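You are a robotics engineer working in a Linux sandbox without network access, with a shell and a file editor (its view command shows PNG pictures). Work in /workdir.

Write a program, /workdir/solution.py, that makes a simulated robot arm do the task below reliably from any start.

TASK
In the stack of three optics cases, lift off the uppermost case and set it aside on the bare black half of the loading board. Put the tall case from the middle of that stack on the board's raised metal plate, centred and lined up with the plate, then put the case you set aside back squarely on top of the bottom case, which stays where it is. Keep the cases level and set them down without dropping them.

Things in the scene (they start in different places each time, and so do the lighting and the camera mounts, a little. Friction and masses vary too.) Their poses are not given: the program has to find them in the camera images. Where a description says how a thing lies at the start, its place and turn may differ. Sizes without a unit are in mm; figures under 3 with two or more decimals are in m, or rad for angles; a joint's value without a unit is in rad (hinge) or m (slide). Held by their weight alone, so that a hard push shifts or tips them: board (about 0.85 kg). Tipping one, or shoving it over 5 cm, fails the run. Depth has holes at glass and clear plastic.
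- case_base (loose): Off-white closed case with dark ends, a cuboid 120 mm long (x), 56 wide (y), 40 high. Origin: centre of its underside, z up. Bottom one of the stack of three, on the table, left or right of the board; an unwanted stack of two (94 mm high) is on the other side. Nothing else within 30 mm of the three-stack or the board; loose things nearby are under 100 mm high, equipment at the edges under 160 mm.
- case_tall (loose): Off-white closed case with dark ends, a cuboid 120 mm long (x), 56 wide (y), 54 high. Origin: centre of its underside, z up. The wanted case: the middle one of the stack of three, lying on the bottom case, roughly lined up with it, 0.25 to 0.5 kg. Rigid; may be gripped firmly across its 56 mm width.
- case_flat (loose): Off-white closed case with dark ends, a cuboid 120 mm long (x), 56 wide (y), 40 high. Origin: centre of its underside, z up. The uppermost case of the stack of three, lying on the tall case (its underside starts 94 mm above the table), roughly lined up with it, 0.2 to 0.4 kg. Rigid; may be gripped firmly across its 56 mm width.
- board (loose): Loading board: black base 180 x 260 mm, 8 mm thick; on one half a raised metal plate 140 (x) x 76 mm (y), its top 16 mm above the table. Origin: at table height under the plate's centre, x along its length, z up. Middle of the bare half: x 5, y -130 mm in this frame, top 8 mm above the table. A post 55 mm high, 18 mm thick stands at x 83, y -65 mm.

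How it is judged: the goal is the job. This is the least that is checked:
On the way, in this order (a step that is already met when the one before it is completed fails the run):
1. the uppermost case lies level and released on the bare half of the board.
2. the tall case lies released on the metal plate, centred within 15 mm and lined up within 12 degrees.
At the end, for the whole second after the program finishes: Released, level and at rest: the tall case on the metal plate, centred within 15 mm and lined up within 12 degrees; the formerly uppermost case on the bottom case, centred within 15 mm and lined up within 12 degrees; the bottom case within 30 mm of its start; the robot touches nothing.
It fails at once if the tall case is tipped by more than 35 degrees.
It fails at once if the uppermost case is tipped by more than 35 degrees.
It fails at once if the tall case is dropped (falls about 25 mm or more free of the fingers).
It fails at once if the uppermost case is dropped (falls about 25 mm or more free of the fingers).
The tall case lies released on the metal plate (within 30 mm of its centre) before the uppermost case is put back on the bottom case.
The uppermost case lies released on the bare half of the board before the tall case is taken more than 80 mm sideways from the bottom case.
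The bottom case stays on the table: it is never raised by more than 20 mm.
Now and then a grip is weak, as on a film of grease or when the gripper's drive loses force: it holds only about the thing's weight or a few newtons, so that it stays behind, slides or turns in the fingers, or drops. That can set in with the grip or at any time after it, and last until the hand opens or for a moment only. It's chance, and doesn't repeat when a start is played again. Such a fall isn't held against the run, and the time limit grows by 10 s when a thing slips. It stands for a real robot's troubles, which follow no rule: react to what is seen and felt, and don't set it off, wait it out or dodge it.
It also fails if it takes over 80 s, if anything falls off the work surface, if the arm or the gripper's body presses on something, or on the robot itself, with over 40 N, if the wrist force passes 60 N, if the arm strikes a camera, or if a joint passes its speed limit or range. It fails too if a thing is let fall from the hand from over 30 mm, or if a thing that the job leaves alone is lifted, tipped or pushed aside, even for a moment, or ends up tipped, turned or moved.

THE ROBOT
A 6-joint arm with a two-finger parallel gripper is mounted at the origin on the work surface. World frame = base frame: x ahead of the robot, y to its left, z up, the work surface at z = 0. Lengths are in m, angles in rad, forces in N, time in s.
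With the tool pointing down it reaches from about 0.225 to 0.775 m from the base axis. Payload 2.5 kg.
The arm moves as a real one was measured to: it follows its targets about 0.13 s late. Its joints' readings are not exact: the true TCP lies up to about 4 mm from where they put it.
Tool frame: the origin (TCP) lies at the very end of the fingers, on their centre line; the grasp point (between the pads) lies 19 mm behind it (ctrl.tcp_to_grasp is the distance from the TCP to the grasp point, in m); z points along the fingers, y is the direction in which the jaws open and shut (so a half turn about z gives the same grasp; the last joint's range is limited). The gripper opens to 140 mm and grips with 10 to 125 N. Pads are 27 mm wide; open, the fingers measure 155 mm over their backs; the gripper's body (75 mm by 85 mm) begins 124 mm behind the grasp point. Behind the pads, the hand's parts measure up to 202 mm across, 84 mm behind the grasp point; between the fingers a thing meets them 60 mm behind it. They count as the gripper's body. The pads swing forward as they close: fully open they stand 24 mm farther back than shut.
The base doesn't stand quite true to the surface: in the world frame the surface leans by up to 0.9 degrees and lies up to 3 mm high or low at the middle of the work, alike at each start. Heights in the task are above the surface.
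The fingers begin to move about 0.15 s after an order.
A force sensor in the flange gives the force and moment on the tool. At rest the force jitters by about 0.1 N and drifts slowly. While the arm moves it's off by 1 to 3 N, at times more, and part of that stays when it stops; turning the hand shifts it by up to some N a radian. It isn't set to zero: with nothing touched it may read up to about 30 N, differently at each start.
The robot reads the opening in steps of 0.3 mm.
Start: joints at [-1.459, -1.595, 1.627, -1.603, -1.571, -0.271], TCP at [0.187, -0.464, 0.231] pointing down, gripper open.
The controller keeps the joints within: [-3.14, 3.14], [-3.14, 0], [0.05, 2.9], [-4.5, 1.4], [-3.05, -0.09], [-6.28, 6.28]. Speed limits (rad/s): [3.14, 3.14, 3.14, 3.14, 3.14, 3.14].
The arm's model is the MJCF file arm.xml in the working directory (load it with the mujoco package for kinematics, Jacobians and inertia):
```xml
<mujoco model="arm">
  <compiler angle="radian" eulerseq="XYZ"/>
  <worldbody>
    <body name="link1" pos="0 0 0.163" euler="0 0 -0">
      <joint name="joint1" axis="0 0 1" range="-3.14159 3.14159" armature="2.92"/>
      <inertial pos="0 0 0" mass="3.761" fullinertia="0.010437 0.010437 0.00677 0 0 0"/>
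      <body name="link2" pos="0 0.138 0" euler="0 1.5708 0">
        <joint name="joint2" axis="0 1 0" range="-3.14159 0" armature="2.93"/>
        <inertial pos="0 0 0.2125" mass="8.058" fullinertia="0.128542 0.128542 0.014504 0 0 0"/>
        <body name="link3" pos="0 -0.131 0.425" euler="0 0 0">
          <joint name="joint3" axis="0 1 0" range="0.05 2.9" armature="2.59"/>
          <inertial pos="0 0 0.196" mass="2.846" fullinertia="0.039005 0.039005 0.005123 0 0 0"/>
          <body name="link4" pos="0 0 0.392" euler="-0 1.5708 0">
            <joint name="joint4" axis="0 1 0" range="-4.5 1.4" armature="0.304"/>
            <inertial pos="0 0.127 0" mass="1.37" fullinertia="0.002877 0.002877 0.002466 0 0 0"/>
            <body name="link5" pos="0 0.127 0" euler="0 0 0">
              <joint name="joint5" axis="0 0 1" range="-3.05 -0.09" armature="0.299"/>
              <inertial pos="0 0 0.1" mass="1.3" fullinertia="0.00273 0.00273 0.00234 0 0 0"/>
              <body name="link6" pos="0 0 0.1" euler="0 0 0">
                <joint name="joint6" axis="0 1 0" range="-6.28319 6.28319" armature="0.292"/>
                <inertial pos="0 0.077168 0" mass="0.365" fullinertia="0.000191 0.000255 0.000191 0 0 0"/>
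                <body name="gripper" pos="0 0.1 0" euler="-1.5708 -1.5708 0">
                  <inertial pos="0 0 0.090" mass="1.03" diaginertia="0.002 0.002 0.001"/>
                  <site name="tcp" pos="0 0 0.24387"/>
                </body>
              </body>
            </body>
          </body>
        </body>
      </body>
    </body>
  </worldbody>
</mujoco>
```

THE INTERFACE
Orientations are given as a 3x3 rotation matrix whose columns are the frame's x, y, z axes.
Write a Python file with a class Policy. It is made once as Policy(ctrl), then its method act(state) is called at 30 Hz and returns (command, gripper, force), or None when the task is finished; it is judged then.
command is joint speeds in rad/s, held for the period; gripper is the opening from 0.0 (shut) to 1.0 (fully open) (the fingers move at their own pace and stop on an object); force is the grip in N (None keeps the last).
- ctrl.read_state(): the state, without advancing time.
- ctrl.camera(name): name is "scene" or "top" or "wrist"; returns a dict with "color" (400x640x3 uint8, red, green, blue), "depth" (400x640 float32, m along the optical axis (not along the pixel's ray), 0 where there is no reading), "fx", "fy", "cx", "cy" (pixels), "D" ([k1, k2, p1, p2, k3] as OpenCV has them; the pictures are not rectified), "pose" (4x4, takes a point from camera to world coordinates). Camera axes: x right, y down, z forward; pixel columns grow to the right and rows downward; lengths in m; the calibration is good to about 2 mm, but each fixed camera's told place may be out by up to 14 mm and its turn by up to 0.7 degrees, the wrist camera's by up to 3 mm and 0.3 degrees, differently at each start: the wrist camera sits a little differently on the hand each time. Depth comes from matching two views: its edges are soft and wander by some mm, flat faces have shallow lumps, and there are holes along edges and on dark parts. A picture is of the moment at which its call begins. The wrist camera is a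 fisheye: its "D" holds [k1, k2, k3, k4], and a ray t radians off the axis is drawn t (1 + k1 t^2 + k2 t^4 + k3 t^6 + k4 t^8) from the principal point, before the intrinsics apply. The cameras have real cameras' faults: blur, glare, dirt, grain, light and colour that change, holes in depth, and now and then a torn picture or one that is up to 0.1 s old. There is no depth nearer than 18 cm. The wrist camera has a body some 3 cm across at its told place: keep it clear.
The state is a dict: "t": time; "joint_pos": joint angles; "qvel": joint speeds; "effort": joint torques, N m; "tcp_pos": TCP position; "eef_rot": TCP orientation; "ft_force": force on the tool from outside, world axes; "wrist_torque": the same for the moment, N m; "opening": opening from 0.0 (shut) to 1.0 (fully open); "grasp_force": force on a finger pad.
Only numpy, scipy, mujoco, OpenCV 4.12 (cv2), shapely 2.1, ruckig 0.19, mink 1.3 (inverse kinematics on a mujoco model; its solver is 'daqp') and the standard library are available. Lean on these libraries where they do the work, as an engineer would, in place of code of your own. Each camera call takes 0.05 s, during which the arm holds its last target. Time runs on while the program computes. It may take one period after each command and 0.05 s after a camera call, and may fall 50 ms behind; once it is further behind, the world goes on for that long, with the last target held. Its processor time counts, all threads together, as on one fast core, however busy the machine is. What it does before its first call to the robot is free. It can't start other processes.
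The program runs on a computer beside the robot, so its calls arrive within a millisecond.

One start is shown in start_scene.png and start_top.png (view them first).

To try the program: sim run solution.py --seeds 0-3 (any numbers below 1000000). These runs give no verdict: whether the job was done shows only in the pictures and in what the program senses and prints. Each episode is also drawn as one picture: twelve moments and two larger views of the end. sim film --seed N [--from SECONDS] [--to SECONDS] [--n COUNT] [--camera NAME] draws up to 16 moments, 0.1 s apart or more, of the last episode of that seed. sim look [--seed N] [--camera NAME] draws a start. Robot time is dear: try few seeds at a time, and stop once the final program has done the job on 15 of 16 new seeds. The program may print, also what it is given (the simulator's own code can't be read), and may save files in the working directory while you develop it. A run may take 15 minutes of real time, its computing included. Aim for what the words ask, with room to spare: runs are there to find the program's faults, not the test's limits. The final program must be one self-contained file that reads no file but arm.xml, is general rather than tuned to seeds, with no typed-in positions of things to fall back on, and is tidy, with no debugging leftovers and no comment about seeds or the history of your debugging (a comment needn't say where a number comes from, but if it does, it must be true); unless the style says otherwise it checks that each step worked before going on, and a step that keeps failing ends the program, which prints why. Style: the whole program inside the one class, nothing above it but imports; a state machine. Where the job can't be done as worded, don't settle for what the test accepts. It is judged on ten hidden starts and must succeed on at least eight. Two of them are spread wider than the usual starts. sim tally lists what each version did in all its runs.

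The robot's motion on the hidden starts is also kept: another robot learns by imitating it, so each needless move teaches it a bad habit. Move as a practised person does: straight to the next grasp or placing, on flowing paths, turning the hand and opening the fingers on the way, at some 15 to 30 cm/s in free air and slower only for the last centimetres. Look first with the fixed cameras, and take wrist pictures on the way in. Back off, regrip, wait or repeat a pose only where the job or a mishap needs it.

View /workdir/start_scene.png

View /workdir/start_top.png

```bash
cd /workdir; ls -la; cat arm.xml; sim --help; nproc; python -V
```

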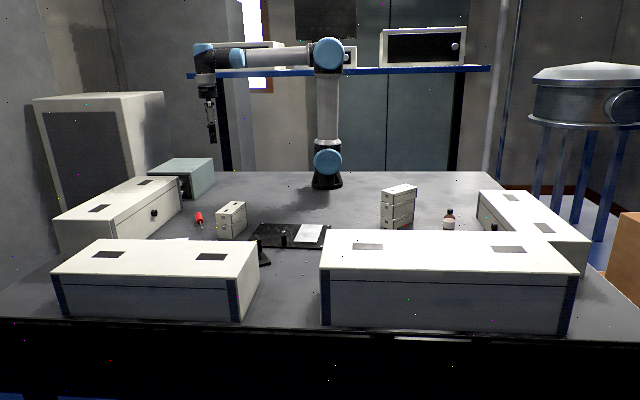

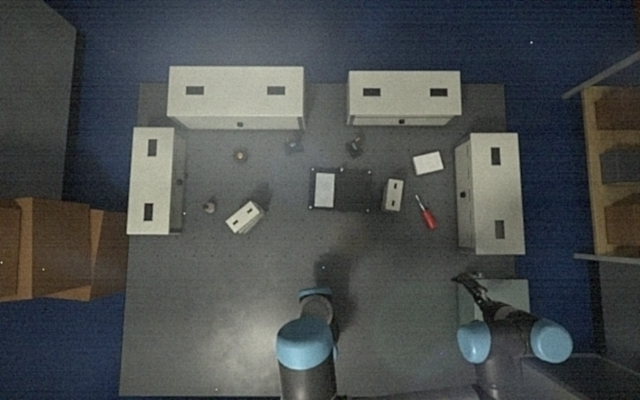

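```text
total 692
drwxr-xr-x  3 agent agent   4096 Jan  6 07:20 .
drwxr-xr-x 23 root  root    4096 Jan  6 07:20 ..
-rw-r--r--  1 agent agent   1910 Jan  1  1970 arm.xml
drwxr-xr-x  2 agent agent   4096 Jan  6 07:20 pics
-rw-r--r--  1 agent agent 342980 Jan  1  1970 start_scene.png
-rw-r--r--  1 agent agent 345139 Jan  1  1970 start_top.png
<mujoco model="arm">
  <compiler angle="radian" eulerseq="XYZ"/>
  <worldbody>
    <body name="link1" pos="0 0 0.163" euler="0 0 -0">
      <joint name="joint1" axis="0 0 1" range="-3.14159 3.14159" armature="2.92"/>
      <inertial pos="0 0 0" mass="3.761" fullinertia="0.010437 0.010437 0.00677 0 0 0"/>
      <body name="link2" pos="0 0.138 0" euler="0 1.5708 0">
        <joint name="joint2" axis="0 1 0" range="-3.14159 0" armature="2.93"/>
        <inertial pos="0 0 0.2125" mass="8.058" fullinertia="0.128542 0.128542 0.014504 0 0 0"/>
        <body name="link3" pos="0 -0.131 0.425" euler="0 0 0">
          <joint name="joint3" axis="0 1 0" range="0.05 2.9" armature="2.59"/>
          <inertial pos="0 0 0.196" mass="2.846" fullinertia="0.039005 0.039005 0.005123 0 0 0"/>
          <body name="link4" pos="0 0 0.392" euler="-0 1.5708 0">
            <joint name="joint4" axis="0 1 0" range="-4.5 1.4" armature="0.304"/>
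            <inertial pos="0 0.127 0" mass="1.37" fullinertia="0.002877 0.002877 0.002466 0 0 0"/>
            <body name="link5" pos="0 0.127 0" euler="0 0 0">
              <joint name="joint5" axis="0 0 1" range="-3.05 -0.09" armature="0.299"/>
              <inertial pos="0 0 0.1" mass="1.3" fullinertia="0.00273 0.00273 0.00234 0 0 0"/>
              <body name="link6" pos="0 0 0.1" euler="0 0 0">
                <joint name="joint6" axis="0 1 0" range="-6.28319 6.28319" armature="0.292"/>
                <inertial pos="0 0.077168 0" mass="0.365" fullinertia="0.000191 0.000255 0.000191 0 0 0"/>
                <body name="gripper" pos="0 0.1 0" euler="-1.5708 -1.5708 0">
                  <inertial pos="0 0 0.090" mass="1.03" diaginertia="0.002 0.002 0.001"/>
                  <site name="tcp" pos="0 0 0.24387"/>
                </body>
              </body>
            </body>
          </body>
        </body>
      </body>
    </body>
  </worldbody>
</mujoco>usage: sim [-h] {run,look,film,tally} ...

positional arguments:
  {run,look,film,tally}

options:
  -h, --help            show this help message and exit
4
Python 3.13.15
```

```bash
cd /workdir; for c in run look film tally; do sim $c --help; done; ls pics; sim look --seed 1 --camera wrist; sim look --seed 1 --camera top; pip list 2>/dev/null
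```

```text
usage: sim run [-h] [--seeds SEEDS] [--film] program

positional arguments:
  program

options:
  -h, --help     show this help message and exit
  --seeds SEEDS
  --film
usage: sim look [-h] [--seed SEED] [--camera CAMERA]

options:
  -h, --help       show this help message and exit
  --seed SEED
  --camera CAMERA
usage: sim film [-h] [--seed SEED] [--from START] [--to STOP] [--n N]
                [--camera CAMERA]

options:
  -h, --help       show this help message and exit
  --seed SEED
  --from START
  --to STOP
  --n N
  --camera CAMERA
usage: sim tally [-h] [program]

positional arguments:
  program

options:
  -h, --help  show this help message and exit
picture: /workdir/pics/look_1.png
picture: /workdir/pics/look_2.png
```

View /workdir/pics/look_1.png

View /workdir/pics/look_2.png

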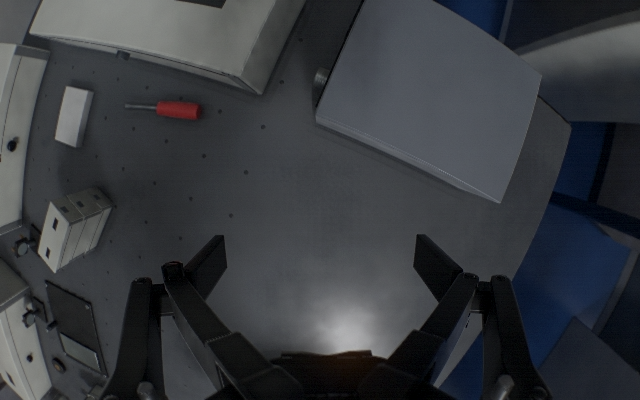

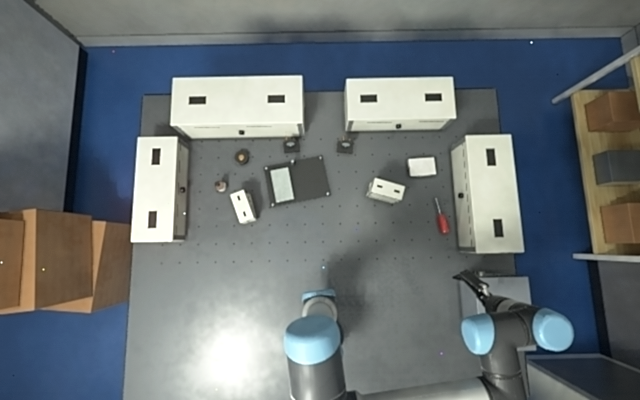

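```bash
cd /workdir; mkdir -p dev data; cat > dev/grab.py <<'E'
import numpy as np, pickle, time, os
class Policy:
    def __init__(s, ctrl):
        s.c=ctrl
    def act(s, st):
        d={n:[s.c.camera(n) for _ in range(2)] for n in ('top','scene','wrist')}
        d['st']=st
        k=len(os.listdir('/workdir/data'))
        pickle.dump(d,open('/workdir/data/start_%d.pkl'%time.time_ns(),'wb'))
        print(st, s.c.tcp_to_grasp, [a for a in dir(s.c) if a[0]!='_'])
        for n in ('top','scene','wrist'):
            print(n,{k:np.round(v,4).tolist() for k,v in d[n][0].items() if k not in('color','depth')})
        return None
E
time sim run dev/grab.py --seeds 0-7; ls data
```

```text
seed 0: ran (1.6 s)
  peaks (forces smoothed over 0.04 s; joint_speed as a share of its limit): {'wrist_N': 0.03, 'joint_speed': 0.0}
  printed:
    {'t': 0.0, 'joint_pos': array([-1.459296, -1.5945  ,  1.6272  , -1.6035  , -1.5708  , -0.271308]), 'qvel': array([ 0.00053962, -0.00037916, -0.00160493,  0.00010477, -0.00169236,
            0.0002291 ]), 'effort': array([ 1.46898536e-01, -2.22868212e+01, -2.37184729e+01, -2.66929668e+00,
            2.99056364e-03,  8.80465281e-03]), 'tcp_pos': array([ 0.1867672 , -0.46381728,  0.23119886]), 'eef_rot': array([[ 3.73526997e-01, -9.27619309e-01, -3.24168005e-06],
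           [-9.27619309e-01, -3.73526997e-01, -4.05911097e-06],
           [ 2.55445470e-06,  4.52323254e-06, -1.00000000e+00]]), 'ft_force': array([  8.98811484,  17.39451097, -29.14341861]), 'wrist_torque': array([ 0.56527932, -0.03168301,  0.15609639]), 'grasp_force': 0.0, 'opening': 0.9994285714285712} 0.0188 ['Unreachable', 'camera', 'read_state', 'tcp_to_grasp']
    top {'fx': 291.4111, 'fy': 291.2333, 'cx': 320.6222, 'cy': 203.5889, 'D': [0.0, 0.0, 0.0, 0.0, 0.0], 'pose': [[-0.013, -0.9934, 0.1136, 0.3993], [-0.9999, 0.013, -0.001, 0.0003], [-0.0005, -0.1136, -0.9935, 1.2208], [0.0, 0.0, 0.0, 1.0]]}
    scene {'fx': 383.9556, 'fy': 384.0722, 'cx': 321.6167, 'cy': 199.9611, 'D': [0.0, 0.0, 0.0, 0.0, 0.0], 'pose': [[-0.1309, 0.3507, -0.9273, 1.7266], [0.9913, 0.061, -0.1168, 0.1696], [0.0156, -0.9345, -0.3556, 0.554], [0.0, 0.0, 0.0, 1.0]]}
    wrist {'fx': 298.772, 'fy': 298.904, 'cx': 315.316, 'cy': 209.784, 'D': [-0.0191, -0.0103, 0.0081, -0.003], 'pose': [[-0.9277, -0.3633, -0.0861, 0.2204], [-0.3734, 0.9025, 0.2149, -0.5331], [-0.0004, 0.2315, -0.9728, 0.4553], [0.0, 0.0, 0.0, 1.0]]}
seed 1: ran (1.6 s)
  peaks (forces smoothed over 0.04 s; joint_speed as a share of its limit): {'wrist_N': 0.03, 'joint_speed': 0.0}
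  printed:
    {'t': 0.0, 'joint_pos': array([-1.459296, -1.5945  ,  1.6272  , -1.6035  , -1.5708  , -0.271296]), 'qvel': array([-0.00026545,  0.00018836, -0.00143322,  0.00054085,  0.00054791,
            0.00124492]), 'effort': array([ 1.51671592e-01, -2.23156839e+01, -2.37075792e+01, -2.66602795e+00,
            2.73129961e-02,  2.04973352e-02]), 'tcp_pos': array([ 0.1867672 , -0.46381728,  0.23119886]), 'eef_rot': array([[ 3.73515866e-01, -9.27623791e-01, -3.24168005e-06],
           [-9.27623791e-01, -3.73515866e-01, -4.05911097e-06],
           [ 2.55450898e-06,  4.52320189e-06, -1.00000000e+00]]), 'ft_force': array([  2.6233053 , -16.49759696,  -7.51272858]), 'wrist_torque': array([0.0469958 , 0.00294587, 0.01939254]), 'grasp_force': 0.0, 'opening': 0.9994285714285712} 0.0188 ['Unreachable', 'camera', 'read_state', 'tcp_to_grasp']
    top {'fx': 291.4111, 'fy': 291.2333, 'cx': 320.6222, 'cy': 203.5889, 'D': [0.0, 0.0, 0.0, 0.0, 0.0], 'pose': [[-0.0198, -0.9921, 0.1235, 0.372], [-0.9997, 0.021, 0.0079, 0.0139], [-0.0104, -0.1233, -0.9923, 1.2358], [0.0, 0.0, 0.0, 1.0]]}
    scene {'fx': 383.9556, 'fy': 384.0722, 'cx': 321.6167, 'cy': 199.9611, 'D': [0.0, 0.0, 0.0, 0.0, 0.0], 'pose': [[-0.1119, 0.3369, -0.9349, 1.7324], [0.9936, 0.0519, -0.1002, 0.1506], [0.0148, -0.9401, -0.3405, 0.5079], [0.0, 0.0, 0.0, 1.0]]}
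    wrist {'fx': 298.772, 'fy': 298.904, 'cx': 315.316, 'cy': 209.784, 'D': [-0.0191, -0.0103, 0.0081, -0.003], 'pose': [[-0.9277, -0.3633, -0.0861, 0.2204], [-0.3734, 0.9025, 0.2149, -0.5331], [-0.0004, 0.2315, -0.9728, 0.4553], [0.0, 0.0, 0.0, 1.0]]}
seed 2: ran (1.6 s)
  peaks (forces smoothed over 0.04 s; joint_speed as a share of its limit): {'wrist_N': 0.03, 'joint_speed': 0.0}
  printed:
    {'t': 0.0, 'joint_pos': array([-1.459296, -1.5945  ,  1.6272  , -1.6035  , -1.5708  , -0.271296]), 'qvel': array([-4.10631937e-04, -5.38512383e-04,  3.01273228e-04,  1.00934808e-03,
           -1.61972322e-05, -6.26945384e-04]), 'effort': array([ 1.46977607e-01, -2.23350856e+01, -2.37193331e+01, -2.66973547e+00,
            4.98776163e-03, -1.58544708e-02]), 'tcp_pos': array([ 0.1867672 , -0.46381728,  0.23119886]), 'eef_rot': array([[ 3.73515866e-01, -9.27623791e-01, -3.24168005e-06],
           [-9.27623791e-01, -3.73515866e-01, -4.05911097e-06],
           [ 2.55450898e-06,  4.52320189e-06, -1.00000000e+00]]), 'ft_force': array([ -0.67095104,  -6.35657688, -24.98744731]), 'wrist_torque': array([ 0.16048703, -0.37071716,  0.09092352]), 'grasp_force': 0.0, 'opening': 0.9994285714285712} 0.0188 ['Unreachable', 'camera', 'read_state', 'tcp_to_grasp']
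    top {'fx': 291.4111, 'fy': 291.2333, 'cx': 320.6222, 'cy': 203.5889, 'D': [0.0, 0.0, 0.0, 0.0, 0.0], 'pose': [[0.0134, -0.9924, 0.1222, 0.3906], [-0.9997, -0.0161, -0.0208, 0.027], [0.0226, -0.1219, -0.9923, 1.2499], [0.0, 0.0, 0.0, 1.0]]}
    scene {'fx': 383.9556, 'fy': 384.0722, 'cx': 321.6167, 'cy': 199.9611, 'D': [0.0, 0.0, 0.0, 0.0, 0.0], 'pose': [[-0.1395, 0.3519, -0.9256, 1.7431], [0.9901, 0.037, -0.1352, 0.1823], [-0.0134, -0.9353, -0.3536, 0.5317], [0.0, 0.0, 0.0, 1.0]]}
    wrist {'fx': 298.772, 'fy': 298.904, 'cx': 315.316, 'cy': 209.784, 'D': [-0.0191, -0.0103, 0.0081, -0.003], 'pose': [[-0.9277, -0.3633, -0.0861, 0.2204], [-0.3734, 0.9025, 0.2149, -0.5331], [-0.0004, 0.2315, -0.9728, 0.4553], [0.0, 0.0, 0.0, 1.0]]}
seed 3: ran (1.6 s)
  peaks (forces smoothed over 0.04 s; joint_speed as a share of its limit): {'wrist_N': 0.03, 'joint_speed': 0.0}
  printed:
    {'t': 0.0, 'joint_pos': array([-1.459296, -1.5945  ,  1.6272  , -1.6035  , -1.5708  , -0.271296]), 'qvel': array([-0.00060236,  0.00056482, -0.00031166,  0.0012411 , -0.00095161,
           -0.00035355]), 'effort': array([ 1.28555552e-01, -2.23676826e+01, -2.37242918e+01, -2.64504185e+00,
            1.53742801e-02, -3.15599418e-03]), 'tcp_pos': array([ 0.1867672 , -0.46381728,  0.23119886]), 'eef_rot': array([[ 3.73515866e-01, -9.27623791e-01, -3.24168005e-06],
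           [-9.27623791e-01, -3.73515866e-01, -4.05911097e-06],
           [ 2.55450898e-06,  4.52320189e-06, -1.00000000e+00]]), 'ft_force': array([ 8.18443352, -0.07292968,  0.68615302]), 'wrist_torque': array([-0.0115144 , -0.10472364,  0.07042832]), 'grasp_force': 0.0, 'opening': 0.9994285714285712} 0.0188 ['Unreachable', 'camera', 'read_state', 'tcp_to_grasp']
    top {'fx': 291.4111, 'fy': 291.2333, 'cx': 320.6222, 'cy': 203.5889, 'D': [0.0, 0.0, 0.0, 0.0, 0.0], 'pose': [[0.0236, -0.9958, 0.0885, 0.4027], [-0.9997, -0.023, 0.0076, 0.0107], [-0.0055, -0.0886, -0.996, 1.249], [0.0, 0.0, 0.0, 1.0]]}
    scene {'fx': 383.9556, 'fy': 384.0722, 'cx': 321.6167, 'cy': 199.9611, 'D': [0.0, 0.0, 0.0, 0.0, 0.0], 'pose': [[-0.1346, 0.354, -0.9255, 1.745], [0.9909, 0.0417, -0.1282, 0.1686], [-0.0067, -0.9343, -0.3564, 0.5335], [0.0, 0.0, 0.0, 1.0]]}
    wrist {'fx': 298.772, 'fy': 298.904, 'cx': 315.316, 'cy': 209.784, 'D': [-0.0191, -0.0103, 0.0081, -0.003], 'pose': [[-0.9277, -0.3633, -0.0861, 0.2204], [-0.3734, 0.9025, 0.2149, -0.5331], [-0.0004, 0.2315, -0.9728, 0.4553], [0.0, 0.0, 0.0, 1.0]]}
seed 4: ran (1.6 s)
  peaks (forces smoothed over 0.04 s; joint_speed as a share of its limit): {'wrist_N': 0.03, 'joint_speed': 0.0}
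  printed:
    {'t': 0.0, 'joint_pos': array([-1.459296, -1.5945  ,  1.6272  , -1.6035  , -1.5708  , -0.271296]), 'qvel': array([-1.69785915e-04,  2.58815754e-04, -7.70205452e-04,  6.96357194e-05,
           -1.25896321e-03,  5.06033328e-04]), 'effort': array([ 1.43139056e-01, -2.23521634e+01, -2.37243903e+01, -2.66100694e+00,
           -1.46965037e-02, -1.20442021e-02]), 'tcp_pos': array([ 0.1867672 , -0.46381728,  0.23119886]), 'eef_rot': array([[ 3.73515866e-01, -9.27623791e-01, -3.24168005e-06],
           [-9.27623791e-01, -3.73515866e-01, -4.05911097e-06],
           [ 2.55450898e-06,  4.52320189e-06, -1.00000000e+00]]), 'ft_force': array([-20.32382489,  -1.66343728,  -6.16857862]), 'wrist_torque': array([-0.08712994,  0.55512263,  0.14758853]), 'grasp_force': 0.0, 'opening': 0.9994285714285712} 0.0188 ['Unreachable', 'camera', 'read_state', 'tcp_to_grasp']
    top {'fx': 291.4111, 'fy': 291.2333, 'cx': 320.6222, 'cy': 203.5889, 'D': [0.0, 0.0, 0.0, 0.0, 0.0], 'pose': [[0.0065, -0.9921, 0.1255, 0.3747], [-0.9998, -0.0043, 0.0181, -0.0004], [-0.0174, -0.1256, -0.9919, 1.2356], [0.0, 0.0, 0.0, 1.0]]}
    scene {'fx': 383.9556, 'fy': 384.0722, 'cx': 321.6167, 'cy': 199.9611, 'D': [0.0, 0.0, 0.0, 0.0, 0.0], 'pose': [[-0.1293, 0.3321, -0.9343, 1.7417], [0.9916, 0.0377, -0.1238, 0.1913], [-0.0059, -0.9425, -0.3342, 0.5401], [0.0, 0.0, 0.0, 1.0]]}
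    wrist {'fx': 298.772, 'fy': 298.904, 'cx': 315.316, 'cy': 209.784, 'D': [-0.0191, -0.0103, 0.0081, -0.003], 'pose': [[-0.9277, -0.3633, -0.0861, 0.2204], [-0.3734, 0.9025, 0.2149, -0.5331], [-0.0004, 0.2315, -0.9728, 0.4553], [0.0, 0.0, 0.0, 1.0]]}
seed 5: ran (1.6 s)
  peaks (forces smoothed over 0.04 s; joint_speed as a share of its limit): {'wrist_N': 0.03, 'joint_speed': 0.0}
  printed:
    {'t': 0.0, 'joint_pos': array([-1.459296, -1.5945  ,  1.6272  , -1.6035  , -1.5708  , -0.271308]), 'qvel': array([ 0.0002738 ,  0.00121181, -0.00100664, -0.00044979, -0.00036282,
            0.0002108 ]), 'effort': array([ 1.45316212e-01, -2.23925041e+01, -2.37464364e+01, -2.65086211e+00,
           -2.06040086e-02,  1.02476971e-02]), 'tcp_pos': array([ 0.1867672 , -0.46381728,  0.23119886]), 'eef_rot': array([[ 3.73526997e-01, -9.27619309e-01, -3.24168005e-06],
           [-9.27619309e-01, -3.73526997e-01, -4.05911097e-06],
           [ 2.55445470e-06,  4.52323254e-06, -1.00000000e+00]]), 'ft_force': array([  4.03008172, -20.47748769,  -3.98602341]), 'wrist_torque': array([-1.40378987, -0.16398964, -0.58340638]), 'grasp_force': 0.0, 'opening': 0.9994285714285712} 0.0188 ['Unreachable', 'camera', 'read_state', 'tcp_to_grasp']
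    top {'fx': 291.4111, 'fy': 291.2333, 'cx': 320.6222, 'cy': 203.5889, 'D': [0.0, 0.0, 0.0, 0.0, 0.0], 'pose': [[-0.0214, -0.9936, 0.1108, 0.386], [-0.9997, 0.0196, -0.0176, 0.0231], [0.0153, -0.1112, -0.9937, 1.2256], [0.0, 0.0, 0.0, 1.0]]}
    scene {'fx': 383.9556, 'fy': 384.0722, 'cx': 321.6167, 'cy': 199.9611, 'D': [0.0, 0.0, 0.0, 0.0, 0.0], 'pose': [[-0.1425, 0.335, -0.9314, 1.7366], [0.9896, 0.0682, -0.1268, 0.1625], [0.021, -0.9397, -0.3413, 0.5365], [0.0, 0.0, 0.0, 1.0]]}
    wrist {'fx': 298.772, 'fy': 298.904, 'cx': 315.316, 'cy': 209.784, 'D': [-0.0191, -0.0103, 0.0081, -0.003], 'pose': [[-0.9277, -0.3633, -0.0861, 0.2204], [-0.3734, 0.9025, 0.2149, -0.5331], [-0.0004, 0.2315, -0.9728, 0.4553], [0.0, 0.0, 0.0, 1.0]]}
seed 6: ran (1.6 s)
  peaks (forces smoothed over 0.04 s; joint_speed as a share of its limit): {'wrist_N': 0.03, 'joint_speed': 0.0}
  printed:
    {'t': 0.0, 'joint_pos': array([-1.459296, -1.5945  ,  1.6272  , -1.6035  , -1.5708  , -0.271296]), 'qvel': array([-6.71911884e-04,  9.86875781e-04, -3.53295510e-04, -2.22875548e-05,
           -1.09459779e-03,  5.92887729e-04]), 'effort': array([ 1.36294748e-01, -2.23544865e+01, -2.37207894e+01, -2.64038033e+00,
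            2.60526208e-02,  9.84265288e-03]), 'tcp_pos': array([ 0.1867672 , -0.46381728,  0.23119886]), 'eef_rot': array([[ 3.73515866e-01, -9.27623791e-01, -3.24168005e-06],
           [-9.27623791e-01, -3.73515866e-01, -4.05911097e-06],
           [ 2.55450898e-06,  4.52320189e-06, -1.00000000e+00]]), 'ft_force': array([-9.12919134, 23.10986844,  2.58241596]), 'wrist_torque': array([ 0.7050501 ,  0.3521156 , -0.70307081]), 'grasp_force': 0.0, 'opening': 0.9994285714285712} 0.0188 ['Unreachable', 'camera', 'read_state', 'tcp_to_grasp']
    top {'fx': 291.4111, 'fy': 291.2333, 'cx': 320.6222, 'cy': 203.5889, 'D': [0.0, 0.0, 0.0, 0.0, 0.0], 'pose': [[0.0159, -0.9948, 0.1009, 0.4097], [-0.9999, -0.0163, -0.0035, -0.0009], [0.0051, -0.1008, -0.9949, 1.2335], [0.0, 0.0, 0.0, 1.0]]}
    scene {'fx': 383.9556, 'fy': 384.0722, 'cx': 321.6167, 'cy': 199.9611, 'D': [0.0, 0.0, 0.0, 0.0, 0.0], 'pose': [[-0.1278, 0.354, -0.9265, 1.73], [0.9918, 0.0516, -0.1171, 0.1706], [0.0063, -0.9338, -0.3576, 0.5454], [0.0, 0.0, 0.0, 1.0]]}
    wrist {'fx': 298.772, 'fy': 298.904, 'cx': 315.316, 'cy': 209.784, 'D': [-0.0191, -0.0103, 0.0081, -0.003], 'pose': [[-0.9277, -0.3633, -0.0861, 0.2204], [-0.3734, 0.9025, 0.2149, -0.5331], [-0.0004, 0.2315, -0.9728, 0.4553], [0.0, 0.0, 0.0, 1.0]]}
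seed 7: ran (1.6 s)
  peaks (forces smoothed over 0.04 s; joint_speed as a share of its limit): {'wrist_N': 0.03, 'joint_speed': 0.0}
  printed:
    {'t': 0.0, 'joint_pos': array([-1.459296, -1.5945  ,  1.6272  , -1.6035  , -1.5708  , -0.271296]), 'qvel': array([-5.06791568e-04,  2.71102112e-05, -3.77549970e-04,  6.94146278e-04,
            2.43723125e-04, -4.43854918e-04]), 'effort': array([ 1.42567529e-01, -2.23296706e+01, -2.37386296e+01, -2.61938945e+00,
           -1.18775596e-02, -3.06093143e-02]), 'tcp_pos': array([ 0.1867672 , -0.46381728,  0.23119886]), 'eef_rot': array([[ 3.73515866e-01, -9.27623791e-01, -3.24168005e-06],
           [-9.27623791e-01, -3.73515866e-01, -4.05911097e-06],
           [ 2.55450898e-06,  4.52320189e-06, -1.00000000e+00]]), 'ft_force': array([  4.84940513, -16.23750371,   1.81219853]), 'wrist_torque': array([-0.37857845, -0.13490161, -0.16700413]), 'grasp_force': 0.0, 'opening': 0.9994285714285712} 0.0188 ['Unreachable', 'camera', 'read_state', 'tcp_to_grasp']
    top {'fx': 291.4111, 'fy': 291.2333, 'cx': 320.6222, 'cy': 203.5889, 'D': [0.0, 0.0, 0.0, 0.0, 0.0], 'pose': [[0.0333, -0.9905, 0.1335, 0.3667], [-0.9993, -0.031, 0.0191, 0.0003], [-0.0148, -0.134, -0.9909, 1.2219], [0.0, 0.0, 0.0, 1.0]]}
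    scene {'fx': 383.9556, 'fy': 384.0722, 'cx': 321.6167, 'cy': 199.9611, 'D': [0.0, 0.0, 0.0, 0.0, 0.0], 'pose': [[-0.1179, 0.3336, -0.9353, 1.7183], [0.9928, 0.0214, -0.1175, 0.1591], [-0.0192, -0.9425, -0.3337, 0.51], [0.0, 0.0, 0.0, 1.0]]}
    wrist {'fx': 298.772, 'fy': 298.904, 'cx': 315.316, 'cy': 209.784, 'D': [-0.0191, -0.0103, 0.0081, -0.003], 'pose': [[-0.9277, -0.3633, -0.0861, 0.2204], [-0.3734, 0.9025, 0.2149, -0.5331], [-0.0004, 0.2315, -0.9728, 0.4553], [0.0, 0.0, 0.0, 1.0]]}
8 run
start_1799220050572114545.pkl
start_1799220051166390521.pkl
start_1799220051370251096.pkl
start_1799220051394676954.pkl
start_1799220056757358040.pkl
start_1799220057221958162.pkl
start_1799220057222771432.pkl
start_1799220057241088955.pkl

real	0m12.234s
user	0m0.027s
sys	0m0.008s
```

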